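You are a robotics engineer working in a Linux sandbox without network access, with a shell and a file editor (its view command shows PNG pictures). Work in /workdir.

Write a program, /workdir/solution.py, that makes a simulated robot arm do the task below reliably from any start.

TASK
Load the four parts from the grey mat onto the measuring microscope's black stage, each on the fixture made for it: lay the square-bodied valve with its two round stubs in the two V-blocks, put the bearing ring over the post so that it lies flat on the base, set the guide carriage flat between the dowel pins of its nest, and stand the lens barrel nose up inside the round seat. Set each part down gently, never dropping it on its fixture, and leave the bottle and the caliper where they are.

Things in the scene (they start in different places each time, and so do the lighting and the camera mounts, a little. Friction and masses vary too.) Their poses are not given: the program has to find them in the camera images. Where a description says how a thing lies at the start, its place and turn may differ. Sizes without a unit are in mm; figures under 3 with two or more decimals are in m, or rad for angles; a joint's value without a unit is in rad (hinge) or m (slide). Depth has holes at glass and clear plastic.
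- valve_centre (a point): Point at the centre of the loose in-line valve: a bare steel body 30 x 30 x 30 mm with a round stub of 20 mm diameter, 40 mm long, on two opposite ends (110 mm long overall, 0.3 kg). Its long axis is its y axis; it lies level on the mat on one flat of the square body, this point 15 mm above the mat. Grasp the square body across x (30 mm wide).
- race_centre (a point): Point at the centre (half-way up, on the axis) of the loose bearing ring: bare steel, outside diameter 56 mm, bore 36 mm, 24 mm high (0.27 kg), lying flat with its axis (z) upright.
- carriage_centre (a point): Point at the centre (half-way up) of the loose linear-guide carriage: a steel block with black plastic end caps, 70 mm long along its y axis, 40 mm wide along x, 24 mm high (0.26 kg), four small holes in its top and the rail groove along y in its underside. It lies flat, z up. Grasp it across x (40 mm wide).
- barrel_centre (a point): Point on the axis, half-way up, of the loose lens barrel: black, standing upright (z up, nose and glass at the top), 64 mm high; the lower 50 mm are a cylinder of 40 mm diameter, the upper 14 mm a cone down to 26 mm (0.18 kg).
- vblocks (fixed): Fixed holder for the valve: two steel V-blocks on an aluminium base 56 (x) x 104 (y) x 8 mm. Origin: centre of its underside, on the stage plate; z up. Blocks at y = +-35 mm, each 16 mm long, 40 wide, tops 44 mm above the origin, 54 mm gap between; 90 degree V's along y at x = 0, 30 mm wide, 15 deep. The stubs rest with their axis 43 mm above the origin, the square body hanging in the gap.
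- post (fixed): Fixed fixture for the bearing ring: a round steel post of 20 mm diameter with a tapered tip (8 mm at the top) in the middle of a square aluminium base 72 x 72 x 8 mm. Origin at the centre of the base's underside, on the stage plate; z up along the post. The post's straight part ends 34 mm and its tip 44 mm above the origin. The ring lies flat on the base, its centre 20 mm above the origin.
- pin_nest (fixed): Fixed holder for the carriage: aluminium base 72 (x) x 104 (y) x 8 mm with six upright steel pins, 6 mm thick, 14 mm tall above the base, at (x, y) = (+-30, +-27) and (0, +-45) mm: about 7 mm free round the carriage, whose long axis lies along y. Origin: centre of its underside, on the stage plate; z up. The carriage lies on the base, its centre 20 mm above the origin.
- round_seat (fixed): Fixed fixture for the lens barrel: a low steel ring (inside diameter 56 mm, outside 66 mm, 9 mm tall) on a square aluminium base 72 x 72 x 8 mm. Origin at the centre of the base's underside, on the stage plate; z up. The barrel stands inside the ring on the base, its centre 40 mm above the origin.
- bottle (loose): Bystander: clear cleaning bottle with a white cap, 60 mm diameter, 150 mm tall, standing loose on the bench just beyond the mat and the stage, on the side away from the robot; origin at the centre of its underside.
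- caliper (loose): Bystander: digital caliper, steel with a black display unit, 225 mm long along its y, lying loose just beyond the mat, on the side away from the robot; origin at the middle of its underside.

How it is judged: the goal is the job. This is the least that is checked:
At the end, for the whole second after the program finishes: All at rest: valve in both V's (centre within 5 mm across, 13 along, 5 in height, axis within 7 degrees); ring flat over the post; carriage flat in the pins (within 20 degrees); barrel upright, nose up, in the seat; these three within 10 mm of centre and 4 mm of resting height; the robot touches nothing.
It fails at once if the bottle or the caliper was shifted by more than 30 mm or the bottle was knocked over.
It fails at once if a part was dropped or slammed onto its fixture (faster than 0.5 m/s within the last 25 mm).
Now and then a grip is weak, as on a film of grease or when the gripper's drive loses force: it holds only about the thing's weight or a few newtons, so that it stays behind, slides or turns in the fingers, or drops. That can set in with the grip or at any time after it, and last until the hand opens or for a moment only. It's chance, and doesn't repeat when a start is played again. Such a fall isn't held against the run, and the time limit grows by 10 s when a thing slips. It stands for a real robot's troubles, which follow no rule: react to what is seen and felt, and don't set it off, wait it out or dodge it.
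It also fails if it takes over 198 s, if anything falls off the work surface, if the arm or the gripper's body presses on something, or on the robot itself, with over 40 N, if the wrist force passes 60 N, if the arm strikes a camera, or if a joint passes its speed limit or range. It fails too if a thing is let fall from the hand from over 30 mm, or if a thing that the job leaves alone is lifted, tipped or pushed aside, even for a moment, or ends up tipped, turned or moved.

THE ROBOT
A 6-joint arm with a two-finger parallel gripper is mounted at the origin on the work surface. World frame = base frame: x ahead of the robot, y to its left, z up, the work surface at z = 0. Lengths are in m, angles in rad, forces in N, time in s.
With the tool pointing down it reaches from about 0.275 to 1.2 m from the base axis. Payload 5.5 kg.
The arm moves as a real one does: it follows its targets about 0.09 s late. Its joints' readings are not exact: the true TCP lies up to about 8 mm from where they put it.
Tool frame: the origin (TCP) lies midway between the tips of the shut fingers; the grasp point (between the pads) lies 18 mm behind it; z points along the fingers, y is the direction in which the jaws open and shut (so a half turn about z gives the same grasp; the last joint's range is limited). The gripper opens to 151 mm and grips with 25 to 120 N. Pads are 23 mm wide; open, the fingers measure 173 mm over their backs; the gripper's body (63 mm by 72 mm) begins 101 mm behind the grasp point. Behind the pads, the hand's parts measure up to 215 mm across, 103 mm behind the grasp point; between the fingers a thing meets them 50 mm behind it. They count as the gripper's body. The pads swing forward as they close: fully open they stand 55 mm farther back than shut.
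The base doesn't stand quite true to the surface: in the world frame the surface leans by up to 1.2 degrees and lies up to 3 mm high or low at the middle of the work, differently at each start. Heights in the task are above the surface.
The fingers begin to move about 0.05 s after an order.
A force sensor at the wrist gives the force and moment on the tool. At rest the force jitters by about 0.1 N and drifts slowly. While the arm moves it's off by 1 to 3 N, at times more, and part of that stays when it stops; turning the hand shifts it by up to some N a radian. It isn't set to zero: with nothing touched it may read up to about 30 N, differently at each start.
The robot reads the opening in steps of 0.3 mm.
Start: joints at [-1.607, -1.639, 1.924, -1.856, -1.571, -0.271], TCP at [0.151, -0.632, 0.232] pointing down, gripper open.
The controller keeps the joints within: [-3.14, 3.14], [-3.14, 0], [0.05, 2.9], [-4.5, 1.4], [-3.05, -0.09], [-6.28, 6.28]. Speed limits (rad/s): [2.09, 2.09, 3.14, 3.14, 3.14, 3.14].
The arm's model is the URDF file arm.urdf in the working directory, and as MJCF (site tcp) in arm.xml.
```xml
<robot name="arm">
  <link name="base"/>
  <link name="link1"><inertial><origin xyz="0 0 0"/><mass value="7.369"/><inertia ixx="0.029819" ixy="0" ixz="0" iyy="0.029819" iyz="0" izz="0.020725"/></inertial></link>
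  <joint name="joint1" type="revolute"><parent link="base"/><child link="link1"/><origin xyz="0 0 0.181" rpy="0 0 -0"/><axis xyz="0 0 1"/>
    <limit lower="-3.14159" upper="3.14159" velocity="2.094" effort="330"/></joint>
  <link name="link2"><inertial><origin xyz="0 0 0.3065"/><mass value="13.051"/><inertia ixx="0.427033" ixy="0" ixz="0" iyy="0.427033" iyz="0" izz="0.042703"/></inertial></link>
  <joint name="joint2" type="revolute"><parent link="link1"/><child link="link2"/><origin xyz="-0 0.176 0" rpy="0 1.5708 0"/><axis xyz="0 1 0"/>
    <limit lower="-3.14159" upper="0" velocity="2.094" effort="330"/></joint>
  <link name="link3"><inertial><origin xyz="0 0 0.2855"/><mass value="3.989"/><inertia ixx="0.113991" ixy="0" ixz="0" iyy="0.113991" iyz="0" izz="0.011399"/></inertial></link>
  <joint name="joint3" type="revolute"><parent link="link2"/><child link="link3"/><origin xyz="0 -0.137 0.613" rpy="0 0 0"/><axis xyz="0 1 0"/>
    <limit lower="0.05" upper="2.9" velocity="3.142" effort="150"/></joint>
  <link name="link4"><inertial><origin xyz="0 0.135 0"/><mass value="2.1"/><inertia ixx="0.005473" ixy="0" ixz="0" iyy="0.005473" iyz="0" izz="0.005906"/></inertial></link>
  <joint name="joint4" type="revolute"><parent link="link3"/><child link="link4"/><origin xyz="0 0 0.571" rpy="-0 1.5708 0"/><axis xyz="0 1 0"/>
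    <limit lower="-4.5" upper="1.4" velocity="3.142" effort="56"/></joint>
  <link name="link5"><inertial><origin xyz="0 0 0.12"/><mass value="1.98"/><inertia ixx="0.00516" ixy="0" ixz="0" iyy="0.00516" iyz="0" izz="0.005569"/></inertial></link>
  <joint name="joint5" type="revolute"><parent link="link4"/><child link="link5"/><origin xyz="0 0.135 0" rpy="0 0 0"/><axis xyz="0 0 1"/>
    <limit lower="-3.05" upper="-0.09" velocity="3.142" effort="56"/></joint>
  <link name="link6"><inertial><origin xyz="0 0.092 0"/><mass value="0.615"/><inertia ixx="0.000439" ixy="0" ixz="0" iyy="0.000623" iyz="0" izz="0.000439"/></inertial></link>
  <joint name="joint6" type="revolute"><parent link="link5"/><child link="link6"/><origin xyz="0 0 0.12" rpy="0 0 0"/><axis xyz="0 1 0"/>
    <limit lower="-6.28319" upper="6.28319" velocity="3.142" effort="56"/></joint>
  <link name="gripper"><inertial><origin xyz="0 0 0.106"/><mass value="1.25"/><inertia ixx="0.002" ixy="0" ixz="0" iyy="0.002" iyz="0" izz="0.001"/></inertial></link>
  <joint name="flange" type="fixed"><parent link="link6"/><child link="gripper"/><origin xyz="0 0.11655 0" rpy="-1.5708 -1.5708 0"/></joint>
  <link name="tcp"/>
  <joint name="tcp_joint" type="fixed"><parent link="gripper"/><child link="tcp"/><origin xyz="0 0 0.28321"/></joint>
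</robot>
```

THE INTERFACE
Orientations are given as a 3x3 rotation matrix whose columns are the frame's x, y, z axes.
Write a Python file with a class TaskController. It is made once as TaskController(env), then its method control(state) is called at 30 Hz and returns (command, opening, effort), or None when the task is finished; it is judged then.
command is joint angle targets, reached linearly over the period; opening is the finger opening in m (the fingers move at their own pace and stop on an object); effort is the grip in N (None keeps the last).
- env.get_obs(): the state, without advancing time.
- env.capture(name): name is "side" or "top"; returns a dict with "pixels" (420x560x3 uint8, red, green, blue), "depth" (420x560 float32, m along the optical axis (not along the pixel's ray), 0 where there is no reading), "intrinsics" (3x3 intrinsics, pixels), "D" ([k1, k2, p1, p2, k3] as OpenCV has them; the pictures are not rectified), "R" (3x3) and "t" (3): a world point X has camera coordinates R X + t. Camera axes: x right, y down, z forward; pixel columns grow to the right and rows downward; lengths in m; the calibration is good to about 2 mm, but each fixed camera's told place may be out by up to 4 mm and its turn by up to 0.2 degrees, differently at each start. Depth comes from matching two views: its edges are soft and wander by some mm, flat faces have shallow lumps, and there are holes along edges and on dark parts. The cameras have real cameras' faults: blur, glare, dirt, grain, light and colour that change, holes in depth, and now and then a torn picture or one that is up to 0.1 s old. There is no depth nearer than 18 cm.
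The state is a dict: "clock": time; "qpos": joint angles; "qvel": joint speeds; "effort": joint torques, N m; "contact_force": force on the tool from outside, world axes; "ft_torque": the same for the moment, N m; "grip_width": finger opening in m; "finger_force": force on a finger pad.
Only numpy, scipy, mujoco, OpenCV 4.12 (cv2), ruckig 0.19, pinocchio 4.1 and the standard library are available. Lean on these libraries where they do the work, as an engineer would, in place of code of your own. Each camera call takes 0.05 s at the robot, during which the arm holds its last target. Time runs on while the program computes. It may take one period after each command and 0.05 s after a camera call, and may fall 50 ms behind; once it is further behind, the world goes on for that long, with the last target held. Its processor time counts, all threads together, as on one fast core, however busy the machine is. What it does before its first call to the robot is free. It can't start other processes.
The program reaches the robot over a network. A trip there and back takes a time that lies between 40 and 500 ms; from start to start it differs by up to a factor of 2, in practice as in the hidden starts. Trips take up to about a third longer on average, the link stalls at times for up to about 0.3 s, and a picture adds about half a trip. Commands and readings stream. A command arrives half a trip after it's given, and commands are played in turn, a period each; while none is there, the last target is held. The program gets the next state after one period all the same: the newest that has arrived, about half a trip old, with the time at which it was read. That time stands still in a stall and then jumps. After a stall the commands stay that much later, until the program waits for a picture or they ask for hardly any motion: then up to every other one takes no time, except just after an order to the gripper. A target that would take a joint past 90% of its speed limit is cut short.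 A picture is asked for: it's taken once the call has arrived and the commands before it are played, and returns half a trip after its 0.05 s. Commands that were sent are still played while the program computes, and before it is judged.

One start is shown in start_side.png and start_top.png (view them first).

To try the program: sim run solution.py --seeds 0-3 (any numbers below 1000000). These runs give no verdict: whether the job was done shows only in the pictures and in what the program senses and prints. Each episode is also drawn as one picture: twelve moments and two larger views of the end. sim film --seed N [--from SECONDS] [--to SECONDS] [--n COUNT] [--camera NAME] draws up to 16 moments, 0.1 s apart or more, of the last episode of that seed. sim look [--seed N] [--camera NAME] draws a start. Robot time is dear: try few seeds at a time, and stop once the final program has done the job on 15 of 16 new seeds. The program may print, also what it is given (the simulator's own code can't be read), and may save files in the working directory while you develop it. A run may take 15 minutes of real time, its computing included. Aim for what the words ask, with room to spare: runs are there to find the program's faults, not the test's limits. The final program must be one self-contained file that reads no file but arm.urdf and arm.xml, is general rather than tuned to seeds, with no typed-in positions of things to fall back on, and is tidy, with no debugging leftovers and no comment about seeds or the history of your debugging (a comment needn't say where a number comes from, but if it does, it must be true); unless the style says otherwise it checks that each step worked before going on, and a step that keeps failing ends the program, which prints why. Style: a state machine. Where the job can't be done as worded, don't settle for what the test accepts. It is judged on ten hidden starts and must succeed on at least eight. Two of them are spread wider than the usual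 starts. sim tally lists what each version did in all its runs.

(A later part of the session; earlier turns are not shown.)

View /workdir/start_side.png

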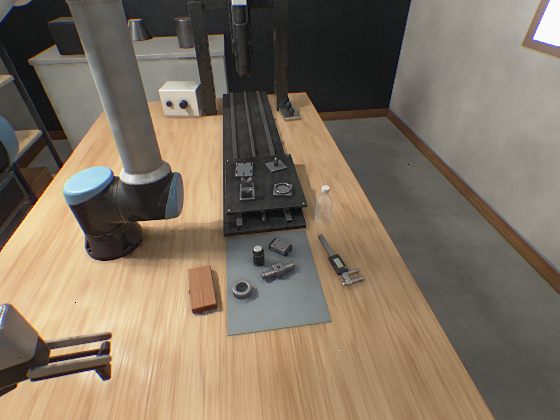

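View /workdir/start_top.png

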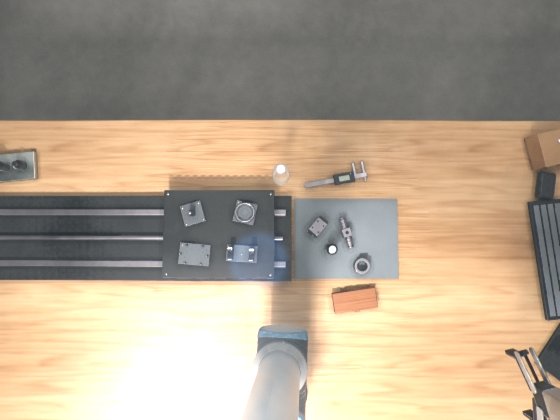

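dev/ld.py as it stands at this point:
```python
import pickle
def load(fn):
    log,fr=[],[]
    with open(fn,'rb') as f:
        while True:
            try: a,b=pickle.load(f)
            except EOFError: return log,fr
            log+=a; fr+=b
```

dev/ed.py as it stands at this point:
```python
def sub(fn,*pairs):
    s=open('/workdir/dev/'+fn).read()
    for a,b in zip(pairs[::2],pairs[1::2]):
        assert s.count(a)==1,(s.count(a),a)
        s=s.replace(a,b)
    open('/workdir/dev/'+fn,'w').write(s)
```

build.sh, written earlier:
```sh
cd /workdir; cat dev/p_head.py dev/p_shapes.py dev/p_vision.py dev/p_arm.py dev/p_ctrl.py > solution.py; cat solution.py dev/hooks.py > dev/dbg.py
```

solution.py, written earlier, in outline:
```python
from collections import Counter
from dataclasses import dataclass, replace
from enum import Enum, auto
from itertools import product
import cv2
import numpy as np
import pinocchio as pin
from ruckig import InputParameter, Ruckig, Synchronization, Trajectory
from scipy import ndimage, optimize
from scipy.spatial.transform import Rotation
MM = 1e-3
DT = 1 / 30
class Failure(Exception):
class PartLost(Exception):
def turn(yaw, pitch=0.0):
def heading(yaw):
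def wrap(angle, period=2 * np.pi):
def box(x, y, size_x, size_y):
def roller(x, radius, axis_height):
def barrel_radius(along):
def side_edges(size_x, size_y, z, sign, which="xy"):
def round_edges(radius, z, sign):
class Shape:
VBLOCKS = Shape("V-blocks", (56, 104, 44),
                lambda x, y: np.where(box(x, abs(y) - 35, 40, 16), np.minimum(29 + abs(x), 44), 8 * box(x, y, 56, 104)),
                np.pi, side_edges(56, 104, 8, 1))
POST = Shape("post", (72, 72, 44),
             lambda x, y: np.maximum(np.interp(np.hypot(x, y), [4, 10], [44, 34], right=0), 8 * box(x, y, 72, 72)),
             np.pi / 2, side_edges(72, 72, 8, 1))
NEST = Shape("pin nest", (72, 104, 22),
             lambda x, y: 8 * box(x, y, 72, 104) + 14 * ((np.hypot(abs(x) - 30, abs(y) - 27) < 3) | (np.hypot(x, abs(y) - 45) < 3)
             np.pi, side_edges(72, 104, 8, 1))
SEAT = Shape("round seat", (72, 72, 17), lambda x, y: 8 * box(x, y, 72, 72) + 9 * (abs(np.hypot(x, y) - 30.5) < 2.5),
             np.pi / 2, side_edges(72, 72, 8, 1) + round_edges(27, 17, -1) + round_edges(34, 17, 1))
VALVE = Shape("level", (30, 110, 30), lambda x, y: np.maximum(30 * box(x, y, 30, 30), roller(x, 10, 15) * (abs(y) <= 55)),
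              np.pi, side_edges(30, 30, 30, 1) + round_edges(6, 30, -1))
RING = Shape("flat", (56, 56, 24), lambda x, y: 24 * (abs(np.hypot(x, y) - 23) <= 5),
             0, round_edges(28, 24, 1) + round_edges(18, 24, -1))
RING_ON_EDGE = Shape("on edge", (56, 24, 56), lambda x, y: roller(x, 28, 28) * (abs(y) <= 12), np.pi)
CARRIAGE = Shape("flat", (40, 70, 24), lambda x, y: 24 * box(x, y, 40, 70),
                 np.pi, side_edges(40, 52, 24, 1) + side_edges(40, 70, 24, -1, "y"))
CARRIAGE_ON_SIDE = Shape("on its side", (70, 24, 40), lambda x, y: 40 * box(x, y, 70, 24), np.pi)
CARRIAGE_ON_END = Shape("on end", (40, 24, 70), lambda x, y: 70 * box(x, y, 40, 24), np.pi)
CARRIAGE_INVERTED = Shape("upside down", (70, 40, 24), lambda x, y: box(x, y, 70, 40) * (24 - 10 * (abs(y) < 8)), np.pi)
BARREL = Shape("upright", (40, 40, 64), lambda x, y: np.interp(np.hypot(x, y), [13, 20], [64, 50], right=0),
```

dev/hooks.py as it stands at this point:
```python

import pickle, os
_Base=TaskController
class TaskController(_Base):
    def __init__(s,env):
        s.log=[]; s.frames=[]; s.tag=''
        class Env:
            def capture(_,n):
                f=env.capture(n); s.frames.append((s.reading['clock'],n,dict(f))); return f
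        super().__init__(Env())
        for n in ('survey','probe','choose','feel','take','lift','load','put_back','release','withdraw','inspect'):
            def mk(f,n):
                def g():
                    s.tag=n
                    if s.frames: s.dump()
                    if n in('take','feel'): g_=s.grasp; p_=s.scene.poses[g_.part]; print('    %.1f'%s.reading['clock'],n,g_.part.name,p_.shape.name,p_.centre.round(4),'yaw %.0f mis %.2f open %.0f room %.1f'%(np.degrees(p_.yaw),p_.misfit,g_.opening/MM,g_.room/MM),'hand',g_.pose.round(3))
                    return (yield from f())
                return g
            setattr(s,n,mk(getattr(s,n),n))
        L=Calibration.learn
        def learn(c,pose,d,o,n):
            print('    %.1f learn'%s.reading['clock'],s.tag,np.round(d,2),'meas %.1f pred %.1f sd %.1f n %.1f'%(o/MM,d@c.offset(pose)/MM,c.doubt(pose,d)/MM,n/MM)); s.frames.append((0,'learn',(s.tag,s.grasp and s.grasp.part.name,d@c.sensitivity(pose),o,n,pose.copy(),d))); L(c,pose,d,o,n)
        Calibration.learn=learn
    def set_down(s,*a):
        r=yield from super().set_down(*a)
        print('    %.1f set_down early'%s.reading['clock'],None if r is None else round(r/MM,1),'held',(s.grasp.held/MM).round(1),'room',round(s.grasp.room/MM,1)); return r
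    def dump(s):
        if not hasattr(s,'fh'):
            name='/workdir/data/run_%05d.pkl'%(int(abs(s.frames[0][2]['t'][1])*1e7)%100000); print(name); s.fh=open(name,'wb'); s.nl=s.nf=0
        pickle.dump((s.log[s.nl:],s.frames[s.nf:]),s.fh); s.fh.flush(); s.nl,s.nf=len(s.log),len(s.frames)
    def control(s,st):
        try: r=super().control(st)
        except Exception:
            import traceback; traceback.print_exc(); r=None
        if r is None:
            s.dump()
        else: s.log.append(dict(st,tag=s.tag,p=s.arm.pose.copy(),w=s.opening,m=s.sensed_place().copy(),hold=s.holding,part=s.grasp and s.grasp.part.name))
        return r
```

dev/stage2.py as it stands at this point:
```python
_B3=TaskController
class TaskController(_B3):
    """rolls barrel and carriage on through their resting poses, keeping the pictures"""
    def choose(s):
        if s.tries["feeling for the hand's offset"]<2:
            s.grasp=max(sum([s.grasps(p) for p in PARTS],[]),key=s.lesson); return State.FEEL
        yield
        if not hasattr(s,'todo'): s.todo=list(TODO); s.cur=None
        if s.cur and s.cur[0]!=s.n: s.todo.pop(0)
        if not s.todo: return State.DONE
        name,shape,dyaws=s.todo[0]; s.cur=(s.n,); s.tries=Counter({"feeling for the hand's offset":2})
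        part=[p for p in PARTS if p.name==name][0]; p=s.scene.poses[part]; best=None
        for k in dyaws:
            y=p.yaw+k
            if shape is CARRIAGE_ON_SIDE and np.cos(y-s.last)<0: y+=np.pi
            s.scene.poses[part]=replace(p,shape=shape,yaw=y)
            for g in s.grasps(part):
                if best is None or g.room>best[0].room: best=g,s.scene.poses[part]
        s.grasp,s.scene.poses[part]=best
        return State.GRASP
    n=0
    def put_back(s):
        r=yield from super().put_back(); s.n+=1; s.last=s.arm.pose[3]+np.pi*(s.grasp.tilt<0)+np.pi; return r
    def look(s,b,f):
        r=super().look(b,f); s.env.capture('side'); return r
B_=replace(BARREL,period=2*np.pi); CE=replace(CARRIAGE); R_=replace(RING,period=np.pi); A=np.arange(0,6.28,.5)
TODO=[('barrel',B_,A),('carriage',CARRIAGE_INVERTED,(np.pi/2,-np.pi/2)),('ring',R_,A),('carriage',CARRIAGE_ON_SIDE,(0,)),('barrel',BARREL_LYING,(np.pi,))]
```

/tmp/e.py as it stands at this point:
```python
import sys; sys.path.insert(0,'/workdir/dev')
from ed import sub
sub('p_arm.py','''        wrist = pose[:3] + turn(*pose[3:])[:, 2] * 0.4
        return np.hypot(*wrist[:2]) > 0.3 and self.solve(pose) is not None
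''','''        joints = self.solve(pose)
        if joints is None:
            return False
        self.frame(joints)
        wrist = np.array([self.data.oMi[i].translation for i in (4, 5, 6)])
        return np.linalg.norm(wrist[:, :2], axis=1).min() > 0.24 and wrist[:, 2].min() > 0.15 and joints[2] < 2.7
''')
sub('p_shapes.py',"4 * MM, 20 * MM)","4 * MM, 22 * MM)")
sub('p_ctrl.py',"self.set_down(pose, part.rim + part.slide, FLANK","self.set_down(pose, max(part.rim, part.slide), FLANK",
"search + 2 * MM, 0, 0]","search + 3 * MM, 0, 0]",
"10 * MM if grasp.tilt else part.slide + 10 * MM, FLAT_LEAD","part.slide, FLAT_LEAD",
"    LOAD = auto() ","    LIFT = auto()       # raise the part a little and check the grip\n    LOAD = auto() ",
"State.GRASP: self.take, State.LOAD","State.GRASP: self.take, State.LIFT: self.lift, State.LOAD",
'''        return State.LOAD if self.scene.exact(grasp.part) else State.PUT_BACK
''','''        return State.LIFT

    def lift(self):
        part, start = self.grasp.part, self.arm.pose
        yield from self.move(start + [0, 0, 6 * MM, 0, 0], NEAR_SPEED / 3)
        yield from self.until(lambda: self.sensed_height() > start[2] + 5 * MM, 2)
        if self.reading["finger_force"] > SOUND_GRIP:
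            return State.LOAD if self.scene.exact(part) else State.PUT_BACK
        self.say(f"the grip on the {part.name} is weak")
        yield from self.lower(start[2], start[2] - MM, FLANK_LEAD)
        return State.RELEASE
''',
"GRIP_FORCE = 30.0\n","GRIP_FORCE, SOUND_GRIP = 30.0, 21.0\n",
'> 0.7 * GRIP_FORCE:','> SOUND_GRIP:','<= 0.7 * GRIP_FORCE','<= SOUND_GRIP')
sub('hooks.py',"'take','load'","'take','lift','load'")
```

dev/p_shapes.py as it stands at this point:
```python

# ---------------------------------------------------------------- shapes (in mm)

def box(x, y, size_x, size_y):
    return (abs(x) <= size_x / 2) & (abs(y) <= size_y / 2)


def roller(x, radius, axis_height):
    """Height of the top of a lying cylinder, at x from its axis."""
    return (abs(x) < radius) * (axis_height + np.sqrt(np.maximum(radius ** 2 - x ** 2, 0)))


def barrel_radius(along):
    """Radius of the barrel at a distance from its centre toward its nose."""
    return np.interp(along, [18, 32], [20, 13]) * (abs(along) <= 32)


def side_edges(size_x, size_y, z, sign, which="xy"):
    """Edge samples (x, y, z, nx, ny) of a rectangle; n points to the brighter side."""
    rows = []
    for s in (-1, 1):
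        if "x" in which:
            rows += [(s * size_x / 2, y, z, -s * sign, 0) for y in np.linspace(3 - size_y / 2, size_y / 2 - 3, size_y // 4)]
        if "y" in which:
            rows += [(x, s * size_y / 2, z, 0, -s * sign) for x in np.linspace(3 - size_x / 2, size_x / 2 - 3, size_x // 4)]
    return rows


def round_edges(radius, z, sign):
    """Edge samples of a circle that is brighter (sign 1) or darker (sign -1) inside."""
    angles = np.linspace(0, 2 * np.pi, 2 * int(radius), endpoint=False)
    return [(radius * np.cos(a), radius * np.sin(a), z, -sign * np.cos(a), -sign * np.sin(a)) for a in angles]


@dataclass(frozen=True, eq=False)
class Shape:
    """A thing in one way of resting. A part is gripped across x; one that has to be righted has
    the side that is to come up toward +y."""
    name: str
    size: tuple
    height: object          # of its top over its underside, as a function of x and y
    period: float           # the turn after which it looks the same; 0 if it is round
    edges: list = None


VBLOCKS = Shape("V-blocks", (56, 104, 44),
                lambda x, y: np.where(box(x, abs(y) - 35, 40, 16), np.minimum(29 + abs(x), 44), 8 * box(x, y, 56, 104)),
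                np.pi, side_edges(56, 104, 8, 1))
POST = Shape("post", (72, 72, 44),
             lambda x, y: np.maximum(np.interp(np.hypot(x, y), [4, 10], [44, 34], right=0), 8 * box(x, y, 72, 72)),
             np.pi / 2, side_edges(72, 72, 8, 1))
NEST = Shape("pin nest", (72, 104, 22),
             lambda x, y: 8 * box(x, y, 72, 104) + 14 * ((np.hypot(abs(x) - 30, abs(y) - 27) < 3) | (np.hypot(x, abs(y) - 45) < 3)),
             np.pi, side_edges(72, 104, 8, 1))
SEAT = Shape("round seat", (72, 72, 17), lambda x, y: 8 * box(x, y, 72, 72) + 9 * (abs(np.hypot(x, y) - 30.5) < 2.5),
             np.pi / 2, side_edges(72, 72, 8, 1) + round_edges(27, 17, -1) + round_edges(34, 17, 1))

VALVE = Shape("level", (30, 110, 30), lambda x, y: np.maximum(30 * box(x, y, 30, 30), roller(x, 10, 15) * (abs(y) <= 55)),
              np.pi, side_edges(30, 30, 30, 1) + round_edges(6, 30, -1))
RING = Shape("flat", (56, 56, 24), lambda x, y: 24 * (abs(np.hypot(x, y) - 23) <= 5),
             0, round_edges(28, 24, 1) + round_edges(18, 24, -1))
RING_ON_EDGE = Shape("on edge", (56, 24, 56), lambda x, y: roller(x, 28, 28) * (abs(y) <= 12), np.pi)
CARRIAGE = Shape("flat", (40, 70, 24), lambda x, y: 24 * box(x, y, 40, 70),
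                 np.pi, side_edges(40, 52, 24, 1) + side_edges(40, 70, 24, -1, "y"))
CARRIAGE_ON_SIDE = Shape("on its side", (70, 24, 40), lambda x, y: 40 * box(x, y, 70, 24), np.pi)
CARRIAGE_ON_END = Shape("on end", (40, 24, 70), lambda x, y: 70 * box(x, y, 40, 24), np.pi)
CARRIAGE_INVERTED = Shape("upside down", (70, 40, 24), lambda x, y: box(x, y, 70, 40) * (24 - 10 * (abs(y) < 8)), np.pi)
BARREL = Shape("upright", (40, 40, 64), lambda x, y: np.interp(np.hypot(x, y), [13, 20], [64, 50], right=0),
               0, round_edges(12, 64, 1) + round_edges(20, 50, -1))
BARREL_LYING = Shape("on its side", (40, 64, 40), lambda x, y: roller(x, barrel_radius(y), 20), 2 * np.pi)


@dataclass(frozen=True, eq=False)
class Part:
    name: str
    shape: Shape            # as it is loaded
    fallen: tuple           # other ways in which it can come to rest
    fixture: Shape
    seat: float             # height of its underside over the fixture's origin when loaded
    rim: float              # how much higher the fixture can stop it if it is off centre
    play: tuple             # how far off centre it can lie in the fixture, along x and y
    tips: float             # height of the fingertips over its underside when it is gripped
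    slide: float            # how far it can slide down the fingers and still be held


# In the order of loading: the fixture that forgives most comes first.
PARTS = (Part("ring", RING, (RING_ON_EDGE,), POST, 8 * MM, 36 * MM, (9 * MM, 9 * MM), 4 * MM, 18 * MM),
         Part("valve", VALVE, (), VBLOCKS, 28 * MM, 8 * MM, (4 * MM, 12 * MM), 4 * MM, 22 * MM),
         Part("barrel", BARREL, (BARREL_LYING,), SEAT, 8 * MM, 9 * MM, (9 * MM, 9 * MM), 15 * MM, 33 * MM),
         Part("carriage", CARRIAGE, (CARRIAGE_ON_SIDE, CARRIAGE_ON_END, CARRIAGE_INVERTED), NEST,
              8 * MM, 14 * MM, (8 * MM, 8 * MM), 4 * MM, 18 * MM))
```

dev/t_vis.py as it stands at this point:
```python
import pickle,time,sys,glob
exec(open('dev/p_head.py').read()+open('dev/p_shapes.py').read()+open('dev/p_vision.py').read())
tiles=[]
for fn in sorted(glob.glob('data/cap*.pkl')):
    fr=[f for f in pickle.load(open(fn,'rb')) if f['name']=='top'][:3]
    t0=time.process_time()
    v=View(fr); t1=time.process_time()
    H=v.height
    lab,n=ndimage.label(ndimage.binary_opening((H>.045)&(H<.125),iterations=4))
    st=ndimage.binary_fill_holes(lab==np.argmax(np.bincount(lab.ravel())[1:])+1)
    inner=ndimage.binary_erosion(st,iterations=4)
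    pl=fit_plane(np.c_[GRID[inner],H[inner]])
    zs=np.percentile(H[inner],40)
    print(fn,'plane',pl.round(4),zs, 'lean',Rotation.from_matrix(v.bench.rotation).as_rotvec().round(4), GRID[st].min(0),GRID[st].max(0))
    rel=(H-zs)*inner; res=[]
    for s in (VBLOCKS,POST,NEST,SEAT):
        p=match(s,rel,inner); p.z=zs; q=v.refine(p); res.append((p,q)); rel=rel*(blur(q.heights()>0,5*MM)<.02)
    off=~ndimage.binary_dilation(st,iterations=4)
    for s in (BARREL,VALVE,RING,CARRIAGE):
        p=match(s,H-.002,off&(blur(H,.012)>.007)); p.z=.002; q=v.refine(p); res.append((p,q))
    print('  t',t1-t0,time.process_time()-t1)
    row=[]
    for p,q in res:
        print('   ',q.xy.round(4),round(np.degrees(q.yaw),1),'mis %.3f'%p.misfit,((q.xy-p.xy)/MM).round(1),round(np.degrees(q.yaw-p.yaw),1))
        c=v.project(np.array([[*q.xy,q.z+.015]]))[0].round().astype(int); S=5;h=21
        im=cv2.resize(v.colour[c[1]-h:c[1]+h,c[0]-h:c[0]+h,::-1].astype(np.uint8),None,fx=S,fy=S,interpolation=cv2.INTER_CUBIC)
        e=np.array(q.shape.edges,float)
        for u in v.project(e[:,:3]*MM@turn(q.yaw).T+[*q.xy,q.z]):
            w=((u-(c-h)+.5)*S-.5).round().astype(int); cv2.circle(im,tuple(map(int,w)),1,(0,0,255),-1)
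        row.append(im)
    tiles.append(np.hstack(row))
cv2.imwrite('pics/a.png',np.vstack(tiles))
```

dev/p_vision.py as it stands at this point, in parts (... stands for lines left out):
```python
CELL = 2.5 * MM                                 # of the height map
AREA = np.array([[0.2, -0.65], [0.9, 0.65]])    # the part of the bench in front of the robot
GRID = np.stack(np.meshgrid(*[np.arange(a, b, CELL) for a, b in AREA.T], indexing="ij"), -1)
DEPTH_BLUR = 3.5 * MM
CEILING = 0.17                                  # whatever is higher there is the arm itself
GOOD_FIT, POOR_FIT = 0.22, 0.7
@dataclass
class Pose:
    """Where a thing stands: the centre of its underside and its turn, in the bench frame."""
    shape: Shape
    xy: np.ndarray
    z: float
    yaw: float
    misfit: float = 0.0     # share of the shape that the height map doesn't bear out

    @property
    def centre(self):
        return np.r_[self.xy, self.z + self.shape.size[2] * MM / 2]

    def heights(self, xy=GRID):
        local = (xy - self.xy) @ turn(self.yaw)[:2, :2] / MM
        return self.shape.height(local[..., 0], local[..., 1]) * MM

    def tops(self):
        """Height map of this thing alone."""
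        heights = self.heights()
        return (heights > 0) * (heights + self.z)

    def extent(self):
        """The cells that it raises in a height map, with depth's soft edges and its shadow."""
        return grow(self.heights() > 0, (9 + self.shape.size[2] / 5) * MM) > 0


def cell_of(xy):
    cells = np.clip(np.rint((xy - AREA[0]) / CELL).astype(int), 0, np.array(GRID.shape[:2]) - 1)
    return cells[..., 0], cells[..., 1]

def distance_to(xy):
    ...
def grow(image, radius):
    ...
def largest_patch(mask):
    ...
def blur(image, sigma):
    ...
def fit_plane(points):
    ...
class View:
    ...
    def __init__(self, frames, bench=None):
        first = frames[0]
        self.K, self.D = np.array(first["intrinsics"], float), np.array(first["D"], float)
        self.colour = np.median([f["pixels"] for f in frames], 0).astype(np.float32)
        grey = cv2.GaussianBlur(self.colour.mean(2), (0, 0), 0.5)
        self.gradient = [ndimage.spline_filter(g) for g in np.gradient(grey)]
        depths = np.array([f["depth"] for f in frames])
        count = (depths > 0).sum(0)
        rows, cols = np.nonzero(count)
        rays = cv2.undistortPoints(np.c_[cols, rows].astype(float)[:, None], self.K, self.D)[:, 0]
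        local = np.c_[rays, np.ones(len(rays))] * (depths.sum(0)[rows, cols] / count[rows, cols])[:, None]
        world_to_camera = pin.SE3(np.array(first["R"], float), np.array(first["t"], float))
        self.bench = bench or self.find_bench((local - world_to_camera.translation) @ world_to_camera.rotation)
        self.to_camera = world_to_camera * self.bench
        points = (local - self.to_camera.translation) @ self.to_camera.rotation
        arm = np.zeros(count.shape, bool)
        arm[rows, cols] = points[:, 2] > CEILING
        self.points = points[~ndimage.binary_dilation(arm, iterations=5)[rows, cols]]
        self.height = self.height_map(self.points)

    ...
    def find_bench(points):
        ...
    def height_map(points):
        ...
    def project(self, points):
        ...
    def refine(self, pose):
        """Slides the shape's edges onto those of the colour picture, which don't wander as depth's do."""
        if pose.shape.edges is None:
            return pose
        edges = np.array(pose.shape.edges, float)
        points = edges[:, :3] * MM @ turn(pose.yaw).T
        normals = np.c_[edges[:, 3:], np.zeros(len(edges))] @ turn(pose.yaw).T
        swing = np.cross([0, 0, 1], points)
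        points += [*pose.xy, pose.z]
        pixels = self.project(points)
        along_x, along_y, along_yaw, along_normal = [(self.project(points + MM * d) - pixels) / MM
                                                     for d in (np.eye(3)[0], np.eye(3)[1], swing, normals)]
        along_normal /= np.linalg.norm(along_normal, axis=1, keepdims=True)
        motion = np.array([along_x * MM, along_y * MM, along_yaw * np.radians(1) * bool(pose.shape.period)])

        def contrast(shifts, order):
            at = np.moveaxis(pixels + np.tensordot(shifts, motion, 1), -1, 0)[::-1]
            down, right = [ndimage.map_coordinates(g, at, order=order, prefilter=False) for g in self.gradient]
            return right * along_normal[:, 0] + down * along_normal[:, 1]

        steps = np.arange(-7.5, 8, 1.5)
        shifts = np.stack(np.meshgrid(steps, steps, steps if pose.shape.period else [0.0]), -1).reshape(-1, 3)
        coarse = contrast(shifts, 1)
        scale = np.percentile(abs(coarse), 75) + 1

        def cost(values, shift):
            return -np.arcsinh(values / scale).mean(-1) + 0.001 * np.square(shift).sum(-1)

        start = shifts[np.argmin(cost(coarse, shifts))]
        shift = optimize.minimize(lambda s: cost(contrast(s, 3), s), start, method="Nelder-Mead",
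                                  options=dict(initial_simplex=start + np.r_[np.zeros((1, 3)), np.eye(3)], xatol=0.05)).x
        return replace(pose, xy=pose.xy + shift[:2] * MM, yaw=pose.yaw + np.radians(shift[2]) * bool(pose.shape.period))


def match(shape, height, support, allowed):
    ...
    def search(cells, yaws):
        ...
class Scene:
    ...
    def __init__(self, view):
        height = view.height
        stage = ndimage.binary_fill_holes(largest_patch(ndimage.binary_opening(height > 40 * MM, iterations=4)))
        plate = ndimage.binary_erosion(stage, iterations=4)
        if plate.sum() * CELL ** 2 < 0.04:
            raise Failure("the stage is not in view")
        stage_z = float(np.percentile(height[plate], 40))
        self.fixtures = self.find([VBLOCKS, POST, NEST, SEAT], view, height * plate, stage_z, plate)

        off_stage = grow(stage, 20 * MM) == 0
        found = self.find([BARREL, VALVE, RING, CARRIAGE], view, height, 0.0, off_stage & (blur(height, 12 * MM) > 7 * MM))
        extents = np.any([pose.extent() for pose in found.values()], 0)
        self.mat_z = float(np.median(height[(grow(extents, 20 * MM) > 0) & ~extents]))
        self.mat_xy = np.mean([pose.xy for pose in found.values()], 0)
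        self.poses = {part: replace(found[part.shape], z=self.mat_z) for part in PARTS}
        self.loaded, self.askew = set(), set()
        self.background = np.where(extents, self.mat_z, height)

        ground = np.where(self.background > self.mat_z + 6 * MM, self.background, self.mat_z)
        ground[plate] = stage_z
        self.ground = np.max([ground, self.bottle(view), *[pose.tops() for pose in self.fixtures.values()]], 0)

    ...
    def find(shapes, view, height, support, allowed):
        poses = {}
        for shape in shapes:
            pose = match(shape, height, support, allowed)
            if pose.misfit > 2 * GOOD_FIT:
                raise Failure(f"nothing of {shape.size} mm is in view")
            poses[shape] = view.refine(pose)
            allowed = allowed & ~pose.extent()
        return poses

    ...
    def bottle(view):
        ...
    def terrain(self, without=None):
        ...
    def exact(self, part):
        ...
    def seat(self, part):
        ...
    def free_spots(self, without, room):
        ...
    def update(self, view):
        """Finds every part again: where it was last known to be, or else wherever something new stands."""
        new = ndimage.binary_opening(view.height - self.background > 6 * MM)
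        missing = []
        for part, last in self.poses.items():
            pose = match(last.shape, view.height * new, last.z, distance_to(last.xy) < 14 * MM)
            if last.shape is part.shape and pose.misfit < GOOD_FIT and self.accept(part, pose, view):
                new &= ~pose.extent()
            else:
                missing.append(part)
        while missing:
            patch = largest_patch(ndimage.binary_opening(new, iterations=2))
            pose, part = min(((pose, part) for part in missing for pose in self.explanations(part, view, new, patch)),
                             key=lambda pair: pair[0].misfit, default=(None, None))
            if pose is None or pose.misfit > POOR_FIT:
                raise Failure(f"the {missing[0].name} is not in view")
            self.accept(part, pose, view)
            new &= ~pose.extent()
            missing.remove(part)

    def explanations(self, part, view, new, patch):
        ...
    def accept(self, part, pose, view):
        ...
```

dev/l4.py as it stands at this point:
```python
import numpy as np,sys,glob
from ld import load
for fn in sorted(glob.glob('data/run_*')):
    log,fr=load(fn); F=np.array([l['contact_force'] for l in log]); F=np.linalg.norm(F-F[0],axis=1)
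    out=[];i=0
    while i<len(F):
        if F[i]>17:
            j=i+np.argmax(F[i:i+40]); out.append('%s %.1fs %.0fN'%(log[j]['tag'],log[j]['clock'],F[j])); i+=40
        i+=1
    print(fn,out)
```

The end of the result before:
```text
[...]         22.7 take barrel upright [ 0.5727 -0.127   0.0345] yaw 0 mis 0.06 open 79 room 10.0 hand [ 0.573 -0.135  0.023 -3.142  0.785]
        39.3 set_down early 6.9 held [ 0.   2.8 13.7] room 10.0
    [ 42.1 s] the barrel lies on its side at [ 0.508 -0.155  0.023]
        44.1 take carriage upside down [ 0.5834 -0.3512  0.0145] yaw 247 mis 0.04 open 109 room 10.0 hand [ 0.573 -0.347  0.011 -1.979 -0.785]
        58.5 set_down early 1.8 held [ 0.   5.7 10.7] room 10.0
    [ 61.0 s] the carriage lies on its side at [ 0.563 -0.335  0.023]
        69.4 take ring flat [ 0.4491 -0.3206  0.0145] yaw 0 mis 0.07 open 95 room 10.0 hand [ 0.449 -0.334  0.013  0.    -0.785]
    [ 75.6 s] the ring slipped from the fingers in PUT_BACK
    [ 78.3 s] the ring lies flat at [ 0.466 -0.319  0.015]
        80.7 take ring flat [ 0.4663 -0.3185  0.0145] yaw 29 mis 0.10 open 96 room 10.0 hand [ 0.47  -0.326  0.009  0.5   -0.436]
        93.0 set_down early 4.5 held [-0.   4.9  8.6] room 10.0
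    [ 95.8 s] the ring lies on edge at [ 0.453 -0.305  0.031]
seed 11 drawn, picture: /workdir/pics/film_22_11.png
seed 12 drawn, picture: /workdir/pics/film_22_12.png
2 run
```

```bash
cd /workdir; wc -l solution.py; cat > dev/v3.py <<'E'
import sys; sys.path.insert(0,'.')
from solution import *
from ld import load
def views(fn):
    try: log,fr=load(fn)
    except Exception:
        import pickle; fr=[]; f=open(fn,'rb')
        try:
            while 1: fr+=pickle.load(f)[1]
        except Exception: pass
    tops=[f for f in fr if f[1]=='top']; b=None
    for i in range(0,len(tops)-2,3):
        v=View([f[2] for f in tops[i:i+3]],b); b=v.bench; yield tops[i][0],v
def tile(v,xy,z=.03,S=6,h=17):
    c=v.project(np.array([[*xy,z]]))[0].round().astype(int)
    im=cv2.resize(v.colour[c[1]-h:c[1]+h,c[0]-h:c[0]+h,::-1].astype(np.uint8),None,fx=S,fy=S,interpolation=cv2.INTER_CUBIC)
    i,j=cell_of(np.array(xy)); H=v.height[i-23:i+23,j-23:j+23][::-1,::-1]
    zz=cv2.applyColorMap(np.clip((H-z+.03)/.07*255,0,255).astype(np.uint8),cv2.COLORMAP_TURBO)
    return np.vstack([im,cv2.resize(zz,im.shape[:2],interpolation=0)])
if __name__=='__main__':
    V=list(views('data/run_27273.pkl')); v=V[-1][1]; print([round(t) for t,_ in V])
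    at=lambda V,t:min(V,key=lambda x:abs(x[0]-t))[1]
    r1=[tile(at(V,47),(.455,-.203)),tile(at(V,67),(.503,-.318)),tile(v,(.62,-.33)),tile(v,(.504,-.309)),tile(v,(.453,-.207)),tile(V[0][1],(.533,-.287)),tile(V[0][1],(.438,-.2345))]
    W=list(views('data/run_18395.pkl')); X=list(views('data/run_08166.pkl')); Y=list(views('data/run_09066.pkl'))
    r2=[tile(at(W,42),(.508,-.155)),tile(at(W,61),(.563,-.335)),tile(at(X,39),(.623,-.16)),tile(at(Y,55),(.638,-.228)),tile(X[0][1],(.5415,-.3665)),tile(X[0][1],(.6223,-.178)),tile(Y[0][1],(.63,-.302))]
    cv2.imwrite('pics/a.png',np.vstack([np.hstack(r1),np.hstack(r2)]))
E
python3 dev/v3.py
```

View /workdir/pics/a.png

```text
1062 solution.py
[0, 47, 47, 67, 67, 87, 87, 107, 129]
```

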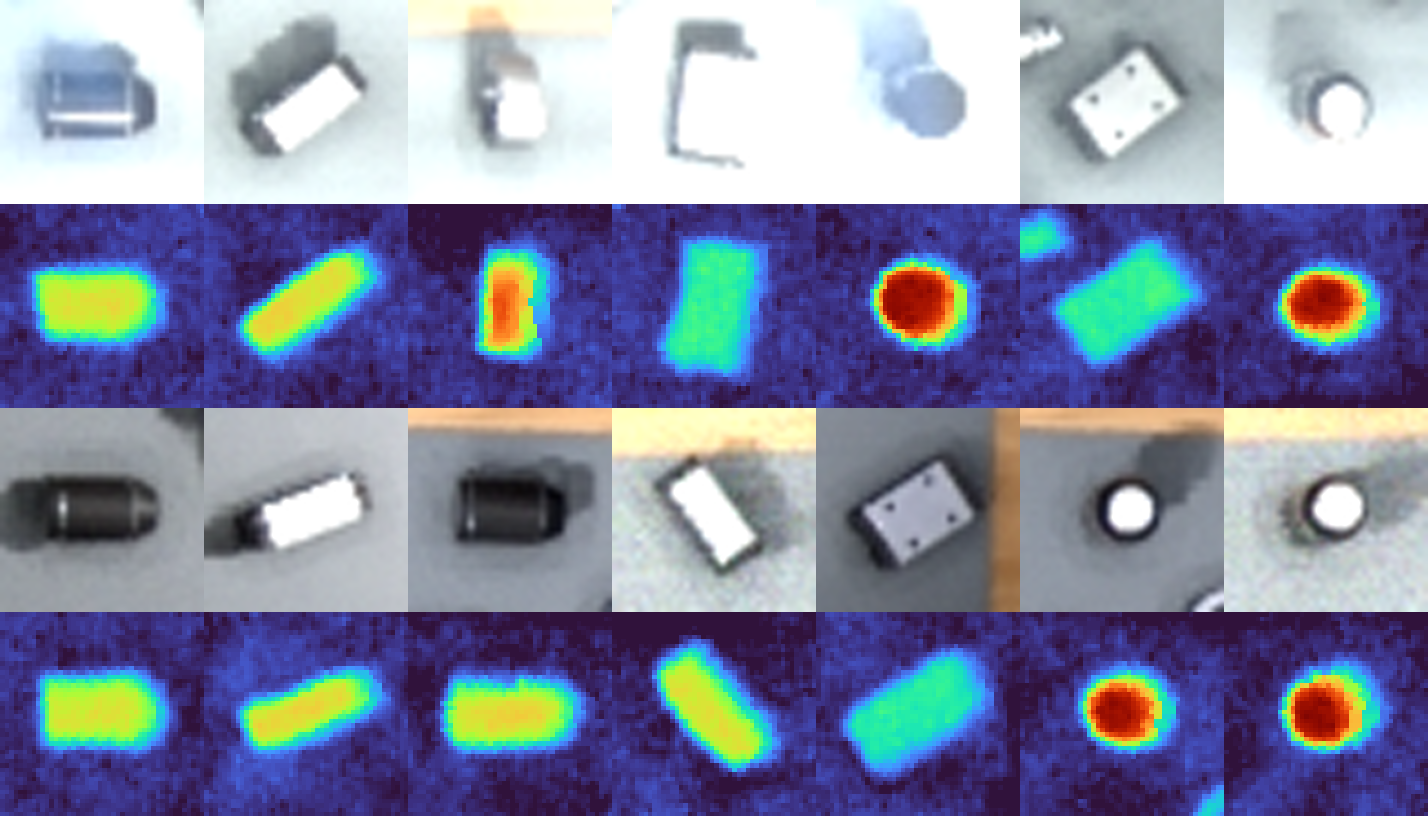

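```bash
cd /workdir; python3 - <<'E'
s=open('dev/hooks.py').read()
a=s.index("        if not hasattr(s,'fh')"); b=s.index("    def control")
s=s[:a]+'''        if not hasattr(s,'name'):
            s.name='/workdir/data/run_%05d_%04d'%(int(abs(s.frames[0][2]['t'][1])*1e7)%100000,int(time.time())%10000); os.makedirs(s.name); print(s.name); s.k=s.nl=s.nf=0
        pickle.dump((s.log[s.nl:],s.frames[s.nf:]),open(s.name+'/%03d.pkl'%s.k,'wb')); s.k+=1; s.nl,s.nf=len(s.log),len(s.frames)
'''+s[b:]
s=s.replace("import pickle, os","import pickle, os, time")
open('dev/hooks.py','w').write(s)
E
cat > dev/ld.py <<'E'
import pickle,os,glob
def load(fn):
    log,fr=[],[]
    for n in (sorted(glob.glob(fn+'/*.pkl')) if os.path.isdir(fn) else [fn]):
      with open(n,'rb') as f:
        while True:
            try: a,b=pickle.load(f)
            except Exception: break
            log+=a; fr+=b
    return log,fr
E
sh dev/build.sh
sed -e 's/s.last=s.arm.pose\[3\]+np.pi\*(s.grasp.tilt<0)+np.pi/s.last=s.arm.pose[3]+np.pi*(s.grasp.tilt<0)/' dev/stage2.py > /tmp/s2.py
cat dev/dbg.py /tmp/s2.py > dev/dbg2.py; cat >> dev/dbg2.py <<'E'
TODO=[('carriage',CARRIAGE_INVERTED,(np.pi/2,-np.pi/2)),('carriage',CARRIAGE_ON_SIDE,(0,)),('barrel',B_,(0.,0.5,-.5))]
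E
cat dev/dbg.py > dev/dbg3.py; cat >> dev/dbg3.py <<'E'
_B3=TaskController
class TaskController(_B3):
    """leaves parts askew on the fixtures once"""
    def load(s):
        part=s.grasp.part
        if part.name not in OFF: return (yield from super().load())
        fx,dx,dy,dyaw=OFF.pop(part.name); f=s.scene.fixtures[fx]
        c=np.r_[f.xy,f.z+.008+part.shape.size[2]*MM/2]+turn(f.yaw)@[dx*MM,dy*MM,0]
        t=s.arm.nearest_turn(np.r_[c,f.yaw+dyaw,0]); pose=np.r_[t[:3]-turn(*t[3:])@s.grasp.held,t[3:]]
        yield from s.set_down(pose,.04 if fx is VBLOCKS else .016,FLAT_LEAD)
        s.scene.poses[part]=Pose(part.shape,c[:2],f.z+.03,f.yaw+dyaw)
        return State.RELEASE
    def release(s):
        yield from super().release(); return State.WITHDRAW
E
cp dev/dbg3.py dev/dbg4.py
echo "OFF=dict(ring=(SEAT,22,0,0),carriage=(NEST,13,0,0))" >> dev/dbg3.py
echo "OFF=dict(valve=(VBLOCKS,0,17,0.0),barrel=(SEAT,0,13,0))" >> dev/dbg4.py
(sim run dev/dbg2.py --seeds 13 > /tmp/o2 ; sim run dev/dbg3.py --seeds 14 > /tmp/o3; sim run dev/dbg4.py --seeds 15 >/tmp/o4); cat /tmp/o2 /tmp/o3 /tmp/o4 | grep -v learn
```

```text
seed 13: ran (79.17 s, 1.62 s of it while the program computed)
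  peaks (forces smoothed over 0.04 s; joint_speed as a share of its limit): {'wrist_N': 24.79, 'joint_speed': 0.7}
  printed:
    /workdir/data/run_44129_0404
        12.5 feel valve level [ 0.6405 -0.1702  0.0171] yaw 15 mis 0.05 open 72 room 10.0 hand [ 0.64  -0.17   0.005 -2.882  0.   ]
        17.5 feel ring flat [ 0.5081 -0.2126  0.0141] yaw 0 mis 0.17 open 99 room 10.0 hand [ 5.080e-01 -2.130e-01  1.000e-03 -4.451e+00  0.000e+00]
        24.0 take carriage upside down [ 0.4356 -0.1516  0.0141] yaw -85 mis 0.06 open 109 room 10.0 hand [ 0.426 -0.152  0.008 -4.625  0.611]
        36.4 set_down early 2.7 held [ 0.  -4.1 10.2] room 10.0
    [ 39.2 s] the carriage lies on its side at [ 0.545 -0.323  0.022]
        42.3 take carriage on its side [ 0.545  -0.3225  0.0221] yaw 4 mis 0.08 open 108 room 10.0 hand [ 0.545 -0.326  0.011 -3.072  0.785]
        54.4 set_down early 2.4 held [-0.   5.6 10.8] room 10.0
    [ 57.1 s] the carriage lies flat at [ 0.543 -0.318  0.014]
        58.6 take barrel upright [ 0.4363 -0.3354  0.0341] yaw 0 mis 0.08 open 78 room 10.0 hand [ 0.436 -0.343  0.022  0.    -0.785]
        73.4 set_down early 2.4 held [ 0.  -2.8 13.8] room 10.0
    [ 76.1 s] the barrel lies on its side at [ 0.42  -0.143  0.022]
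    [ 77.7 s] all four parts are on their fixtures
seed 13 drawn, picture: /workdir/pics/film_23_13.png
1 run
seed 14: ran (61.15 s, 1.35 s of it while the program computed)
  peaks (forces smoothed over 0.04 s; joint_speed as a share of its limit): {'wrist_N': 27.15, 'joint_speed': 0.7}
  printed:
    /workdir/data/run_01717_0510
        12.8 feel carriage flat [ 0.5375 -0.0995  0.0146] yaw 94 mis 0.05 open 73 room 4.2 hand [ 0.538 -0.1    0.004 -1.508  0.   ]
        18.2 take ring flat [ 0.6098 -0.164   0.0146] yaw 0 mis 0.09 open 98 room 10.0 hand [ 0.61  -0.164  0.002  0.     0.   ]
        30.0 set_down early 10.1 held [-0.  -0.1 13.1] room 10.0
    [ 32.9 s] the ring lies flat but askew at [0.459 0.264 0.09 ]
        34.1 take valve level [ 0.512  -0.2337  0.0176] yaw 98 mis 0.03 open 60 room 10.0 hand [ 0.512 -0.234  0.005 -1.44   0.   ]
        51.1 set_down early 1.6 held [ 0.  -0.  12.4] room 10.0
    [ 53.9 s] the valve is on the V-blocks, 2.1 mm off centre
        55.2 take barrel upright [ 0.5679 -0.3057  0.0346] yaw 0 mis 0.05 open 69 room 10.0 hand [ 0.568 -0.306  0.015 -2.094  0.   ]
    [ 59.6 s] stopped in LOAD: there is no room to set the barrel down
seed 14 drawn, picture: /workdir/pics/film_24_14.png
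1 run
seed 15: ran (67.17 s, 2.0 s of it while the program computed)
  peaks (forces smoothed over 0.04 s; joint_speed as a share of its limit): {'wrist_N': 28.18, 'joint_speed': 0.7}
  printed:
    /workdir/data/run_18352_0577
        12.5 feel carriage flat [ 0.5619 -0.1335  0.0142] yaw 149 mis 0.05 open 83 room 10.0 hand [ 0.562 -0.133  0.004 -3.688  0.   ]
        18.8 take ring flat [ 0.4719 -0.1836  0.0142] yaw 0 mis 0.14 open 98 room 10.0 hand [ 4.720e-01 -1.840e-01  1.000e-03 -2.094e+00  0.000e+00]
        37.7 set_down early -0.4 held [ 0.  -0.1 13.1] room 10.0
    [ 40.6 s] the ring is on the post, 1.1 mm off centre
        42.0 take barrel upright [ 0.498  -0.2776  0.0342] yaw 0 mis 0.08 open 69 room 10.0 hand [ 0.498 -0.278  0.015 -1.571  0.   ]
        52.6 set_down early 8.1 held [-0.  -0.  19.5] room 10.0
    [ 61.3 s] stopped in INSPECT: the barrel is not in view
seed 15 drawn, picture: /workdir/pics/film_25_15.png
1 run
```

```bash
cd /workdir; cat > dev/v4.py <<'E'
from v3 import *
at=lambda V,t:min(V,key=lambda x:abs(x[0]-t))[1]
A=list(views('data/run_44129_0404')); B=list(views('data/run_01717_0510')); C=list(views('data/run_18352_0577'))
sc=Scene(C[0][1]); f=sc.fixtures[SEAT]; print(f.xy,[round(t) for t,_ in C])
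r=[tile(at(A,39),(.545,-.323)),tile(at(A,57),(.543,-.318)),tile(A[0][1],(.4356,-.1516)),tile(at(A,76),(.42,-.143)),tile(at(B,33),(.459,.264),.09),tile(at(C,56),f.xy,.1),tile(C[-1][1],f.xy,.1)]
cv2.imwrite('pics/a.png',np.hstack(r))
E
python3 dev/v4.py; sim film --seed 15 --from 52 --to 57 --n 12 --camera side
```

View /workdir/pics/a.png

View /workdir/pics/film_25_15.png

```text
[0.43991874 0.09664679] [0, 41, 56, 56, 56, 61, 61, 61]
picture: /workdir/pics/part_1_15.png
```

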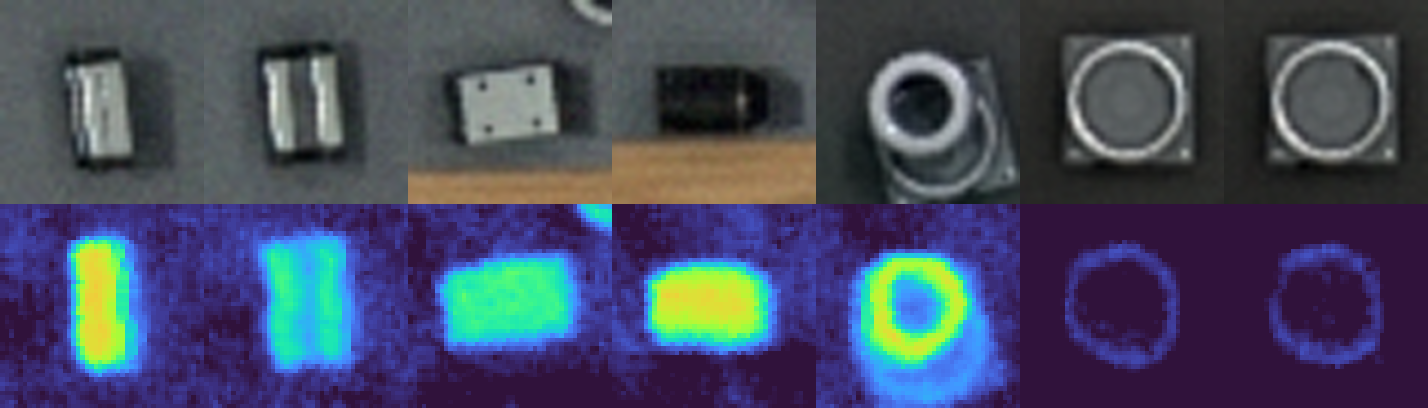

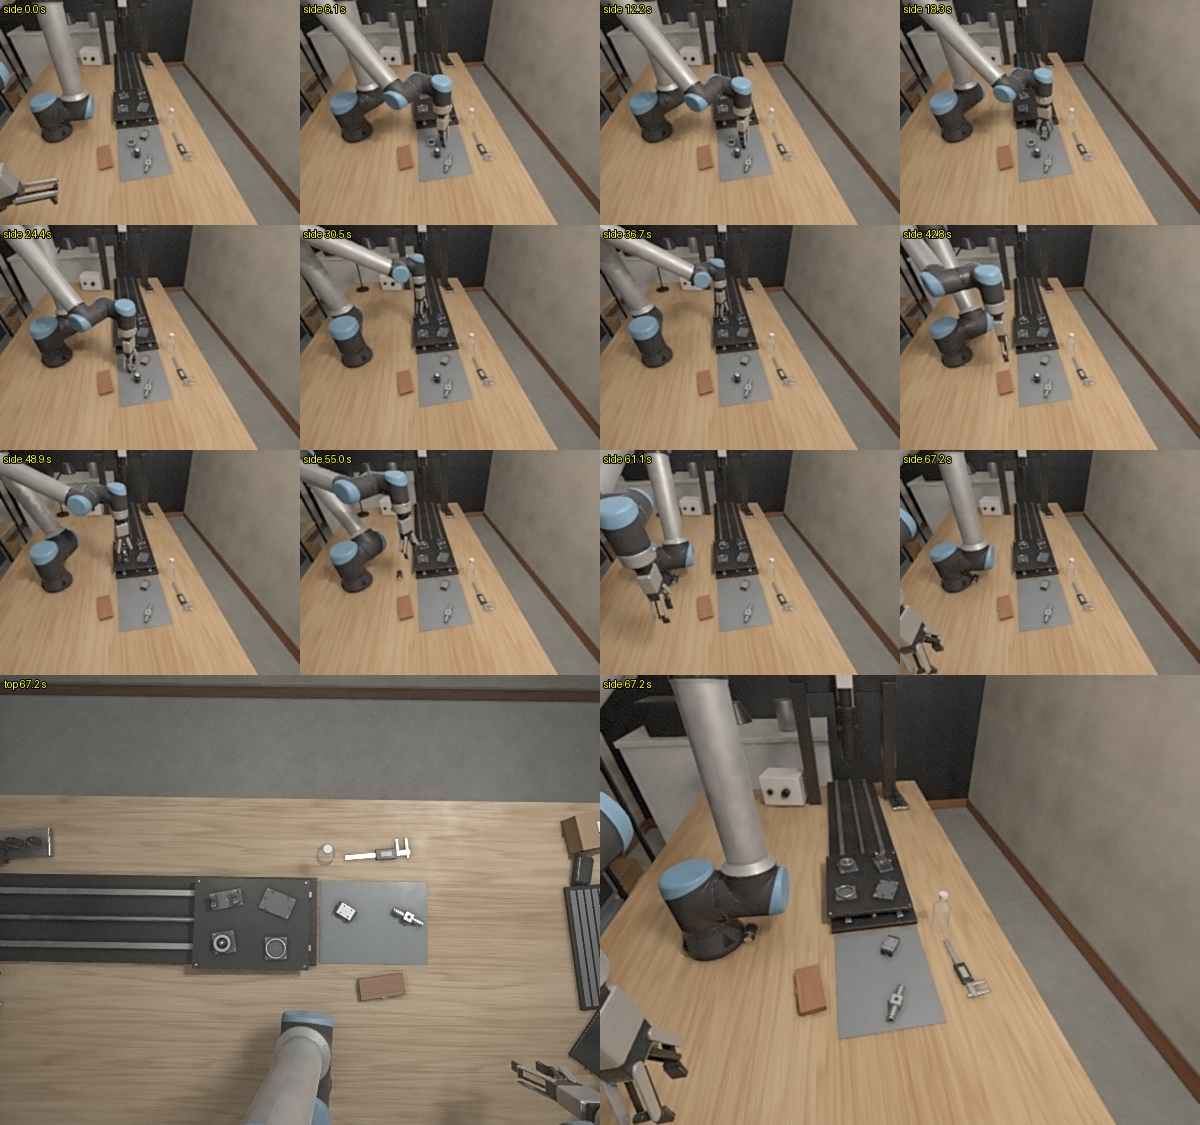

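```bash
cd /workdir; cat > /tmp/e.py <<'E'
import sys; sys.path.insert(0,'/workdir/dev')
from ed import sub
sub('p_shapes.py',
'''@dataclass(frozen=True, eq=False)
class Shape:''','''def lying_barrel_edges():
    sides = [(s * barrel_radius(y), y, 20, s, 0.5 * (y > 18)) for s in (-1, 1) for y in range(-30, 31, 3)]
    return sides + [(x, y, 24, 0, np.sign(y)) for y in (-32, 32) for x in np.linspace(-0.85, 0.85, 7) * barrel_radius(y)]


@dataclass(frozen=True, eq=False)
class Shape:''',
'''(24 - 10 * (abs(y) < 8)), np.pi)''','''(24 - 10 * (abs(y) < 7)),
                          np.pi, side_edges(52, 40, 24, 1) + side_edges(52, 14, 24, -1, "y"))''',
'''roller(x, barrel_radius(y), 20), 2 * np.pi)''','''roller(x, barrel_radius(y), 20),
                     2 * np.pi, lying_barrel_edges())
BARREL_INVERTED = Shape("upside down", (40, 40, 64), lambda x, y: 64 * (np.hypot(x, y) <= 20), 0, round_edges(20, 64, -1))''',
"(BARREL_LYING,), SEAT","(BARREL_LYING, BARREL_INVERTED), SEAT")
sub('p_vision.py',
"doesn't bear out\n","doesn't bear out\n    contrast: float = 0.0   # how well the colour picture bears out its edges\n",
'''    def extent(self):
        """The cells that it raises in a height map, with depth's soft edges and its shadow."""
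        return grow(self.heights() > 0, (9 + self.shape.size[2] / 5) * MM) > 0
''','''    def extent(self, view):
        """The cells that it raises in a height map, with depth's soft edges and what it hides."""
        eye = view.to_camera.inverse().translation
        hidden = (self.xy - eye[:2]) * self.shape.size[2] * MM / (eye[2] - self.z)
        return grow((self.heights() > 0) | (self.heights(GRID - hidden) > 0), 10 * MM) > 0
''',
"pose.extent() for pose in found","pose.extent(view) for pose in found",
"allowed = allowed & ~pose.extent()","allowed = allowed & ~pose.extent(view)",
'''        shift = optimize.minimize(lambda s: cost(contrast(s, 3), s), start, method="Nelder-Mead",
                                  options=dict(initial_simplex=start + np.r_[np.zeros((1, 3)), np.eye(3)], xatol=0.05)).x
        return replace(pose, xy=pose.xy + shift[:2] * MM, yaw=pose.yaw + np.radians(shift[2]) * bool(pose.shape.period))''',
'''        best = optimize.minimize(lambda s: cost(contrast(s, 3), s), start, method="Nelder-Mead",
                                 options=dict(initial_simplex=start + np.r_[np.zeros((1, 3)), np.eye(3)], xatol=0.05))
        return replace(pose, xy=pose.xy + best.x[:2] * MM, yaw=pose.yaw + np.radians(best.x[2]) * bool(pose.shape.period),
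                       contrast=-best.fun)''',
"        scale = np.percentile(abs(coarse), 75) + 1\n",
'''        col, row = np.rint(self.project(pose.centre)).astype(int)
        scale = 1 + np.percentile(np.hypot(*self.gradient[:, max(row - 12, 0):row + 13, max(col - 12, 0):col + 13]), 80)
''',
"self.gradient = [ndimage.spline_filter(g) for g in np.gradient(grey)]","self.gradient = np.array([ndimage.spline_filter(g) for g in np.gradient(grey)])",
"        coarse = contrast(shifts, 1)\n","","cost(coarse, shifts)","cost(contrast(shifts, 1), shifts)")
E
python3 /tmp/e.py; sed -i 's/new &= ~pose.extent()/new \&= ~pose.extent(view)/' dev/p_vision.py; sh dev/build.sh
cat > dev/v5.py <<'E'
from v3 import *
import glob,pickle,os
at=lambda V,t:min(V,key=lambda x:abs(x[0]-t))[1]
def tw(v,xy,shapes,z=.0024):
    out=[]
    for s in shapes:
        p=match(s,v.height,z,distance_to(np.array(xy))<.015); q=v.refine(p); out.append('%s mis %.3f con %.2f'%(s.name,p.misfit,q.contrast))
        if s is BARREL_LYING:
            q2=v.refine(replace(p,yaw=p.yaw+np.pi)); out.append('yaw %.0f flipped con %.2f'%(np.degrees(p.yaw),q2.contrast))
    return ' | '.join(out)
R={fn[9:14]:list(views(fn)) for fn in sorted(glob.glob('data/run_*'))}
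for k,V in R.items():
    v=V[0][1]; sc=Scene(v); print(k,tw(v,sc.poses[PARTS[3]].xy,(CARRIAGE,CARRIAGE_INVERTED)),'||',tw(v,sc.poses[PARTS[2]].xy,(BARREL,BARREL_INVERTED)))
print('inv carriage',tw(at(R['44129'],57),(.543,-.318),(CARRIAGE,CARRIAGE_INVERTED)))
print('glare carriage',tw(R['27273'][-1][1],(.504,-.309),(CARRIAGE,CARRIAGE_INVERTED)))
print('inv barrel',tw(R['27273'][-1][1],(.453,-.207),(BARREL,BARREL_INVERTED)))
for k,t,xy in(('27273',47,(.455,-.203)),('18395',42,(.508,-.155)),('08166',39,(.623,-.16)),('44129',76,(.42,-.143))): print(tw(at(R[k],t),xy,(BARREL_LYING,)))
E
python3 dev/v5.py
```

```text
01717 flat mis 0.026 con 0.95 | upside down mis 0.089 con 0.69 || upright mis 0.054 con 1.12 | upside down mis 0.037 con 0.77
08166 flat mis 0.028 con 1.01 | upside down mis 0.091 con 0.79 || upright mis 0.045 con 1.51 | upside down mis 0.034 con 1.11
09066 flat mis 0.037 con 1.08 | upside down mis 0.123 con 0.73 || upright mis 0.062 con 1.07 | upside down mis 0.044 con 0.87
18122 flat mis 0.026 con 0.93 | upside down mis 0.111 con 0.60 || upright mis 0.036 con 1.23 | upside down mis 0.033 con 0.84
18352 flat mis 0.021 con 1.23 | upside down mis 0.084 con 0.95 || upright mis 0.068 con 1.13 | upside down mis 0.051 con 0.74
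18395 flat mis 0.032 con 0.68 | upside down mis 0.126 con 0.67 || upright mis 0.045 con 1.29 | upside down mis 0.031 con 0.96
26874 flat mis 0.020 con 1.01 | upside down mis 0.081 con 0.69 || upright mis 0.116 con 1.12 | upside down mis 0.085 con 0.82
27273 flat mis 0.022 con 1.06 | upside down mis 0.091 con 0.79 || upright mis 0.072 con 1.14 | upside down mis 0.053 con 1.05
38278 flat mis 0.022 con 0.87 | upside down mis 0.074 con 0.72 || upright mis 0.024 con 1.48 | upside down mis 0.031 con 1.15
44129 flat mis 0.031 con 1.00 | upside down mis 0.119 con 0.76 || upright mis 0.085 con 1.10 | upside down mis 0.063 con 0.65
48402 flat mis 0.026 con 0.99 | upside down mis 0.096 con 0.69 || upright mis 0.049 con 1.47 | upside down mis 0.035 con 1.15
90230 flat mis 0.021 con 0.99 | upside down mis 0.101 con 0.70 || upright mis 0.039 con 1.24 | upside down mis 0.034 con 0.84
92397 flat mis 0.031 con 1.04 | upside down mis 0.094 con 0.76 || upright mis 0.072 con 1.20 | upside down mis 0.056 con 0.79
inv carriage flat mis 0.078 con 0.88 | upside down mis 0.039 con 0.99
glare carriage flat mis 0.031 con 0.53 | upside down mis 0.118 con 0.38
inv barrel upright mis 0.160 con 0.90 | upside down mis 0.113 con 1.49
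on its side mis 0.017 con 0.88 | yaw 184 flipped con 0.72
on its side mis 0.015 con 1.05 | yaw 180 flipped con 0.90
on its side mis 0.039 con 1.11 | yaw 180 flipped con 0.96
on its side mis 0.032 con 1.01 | yaw 176 flipped con 0.96
```

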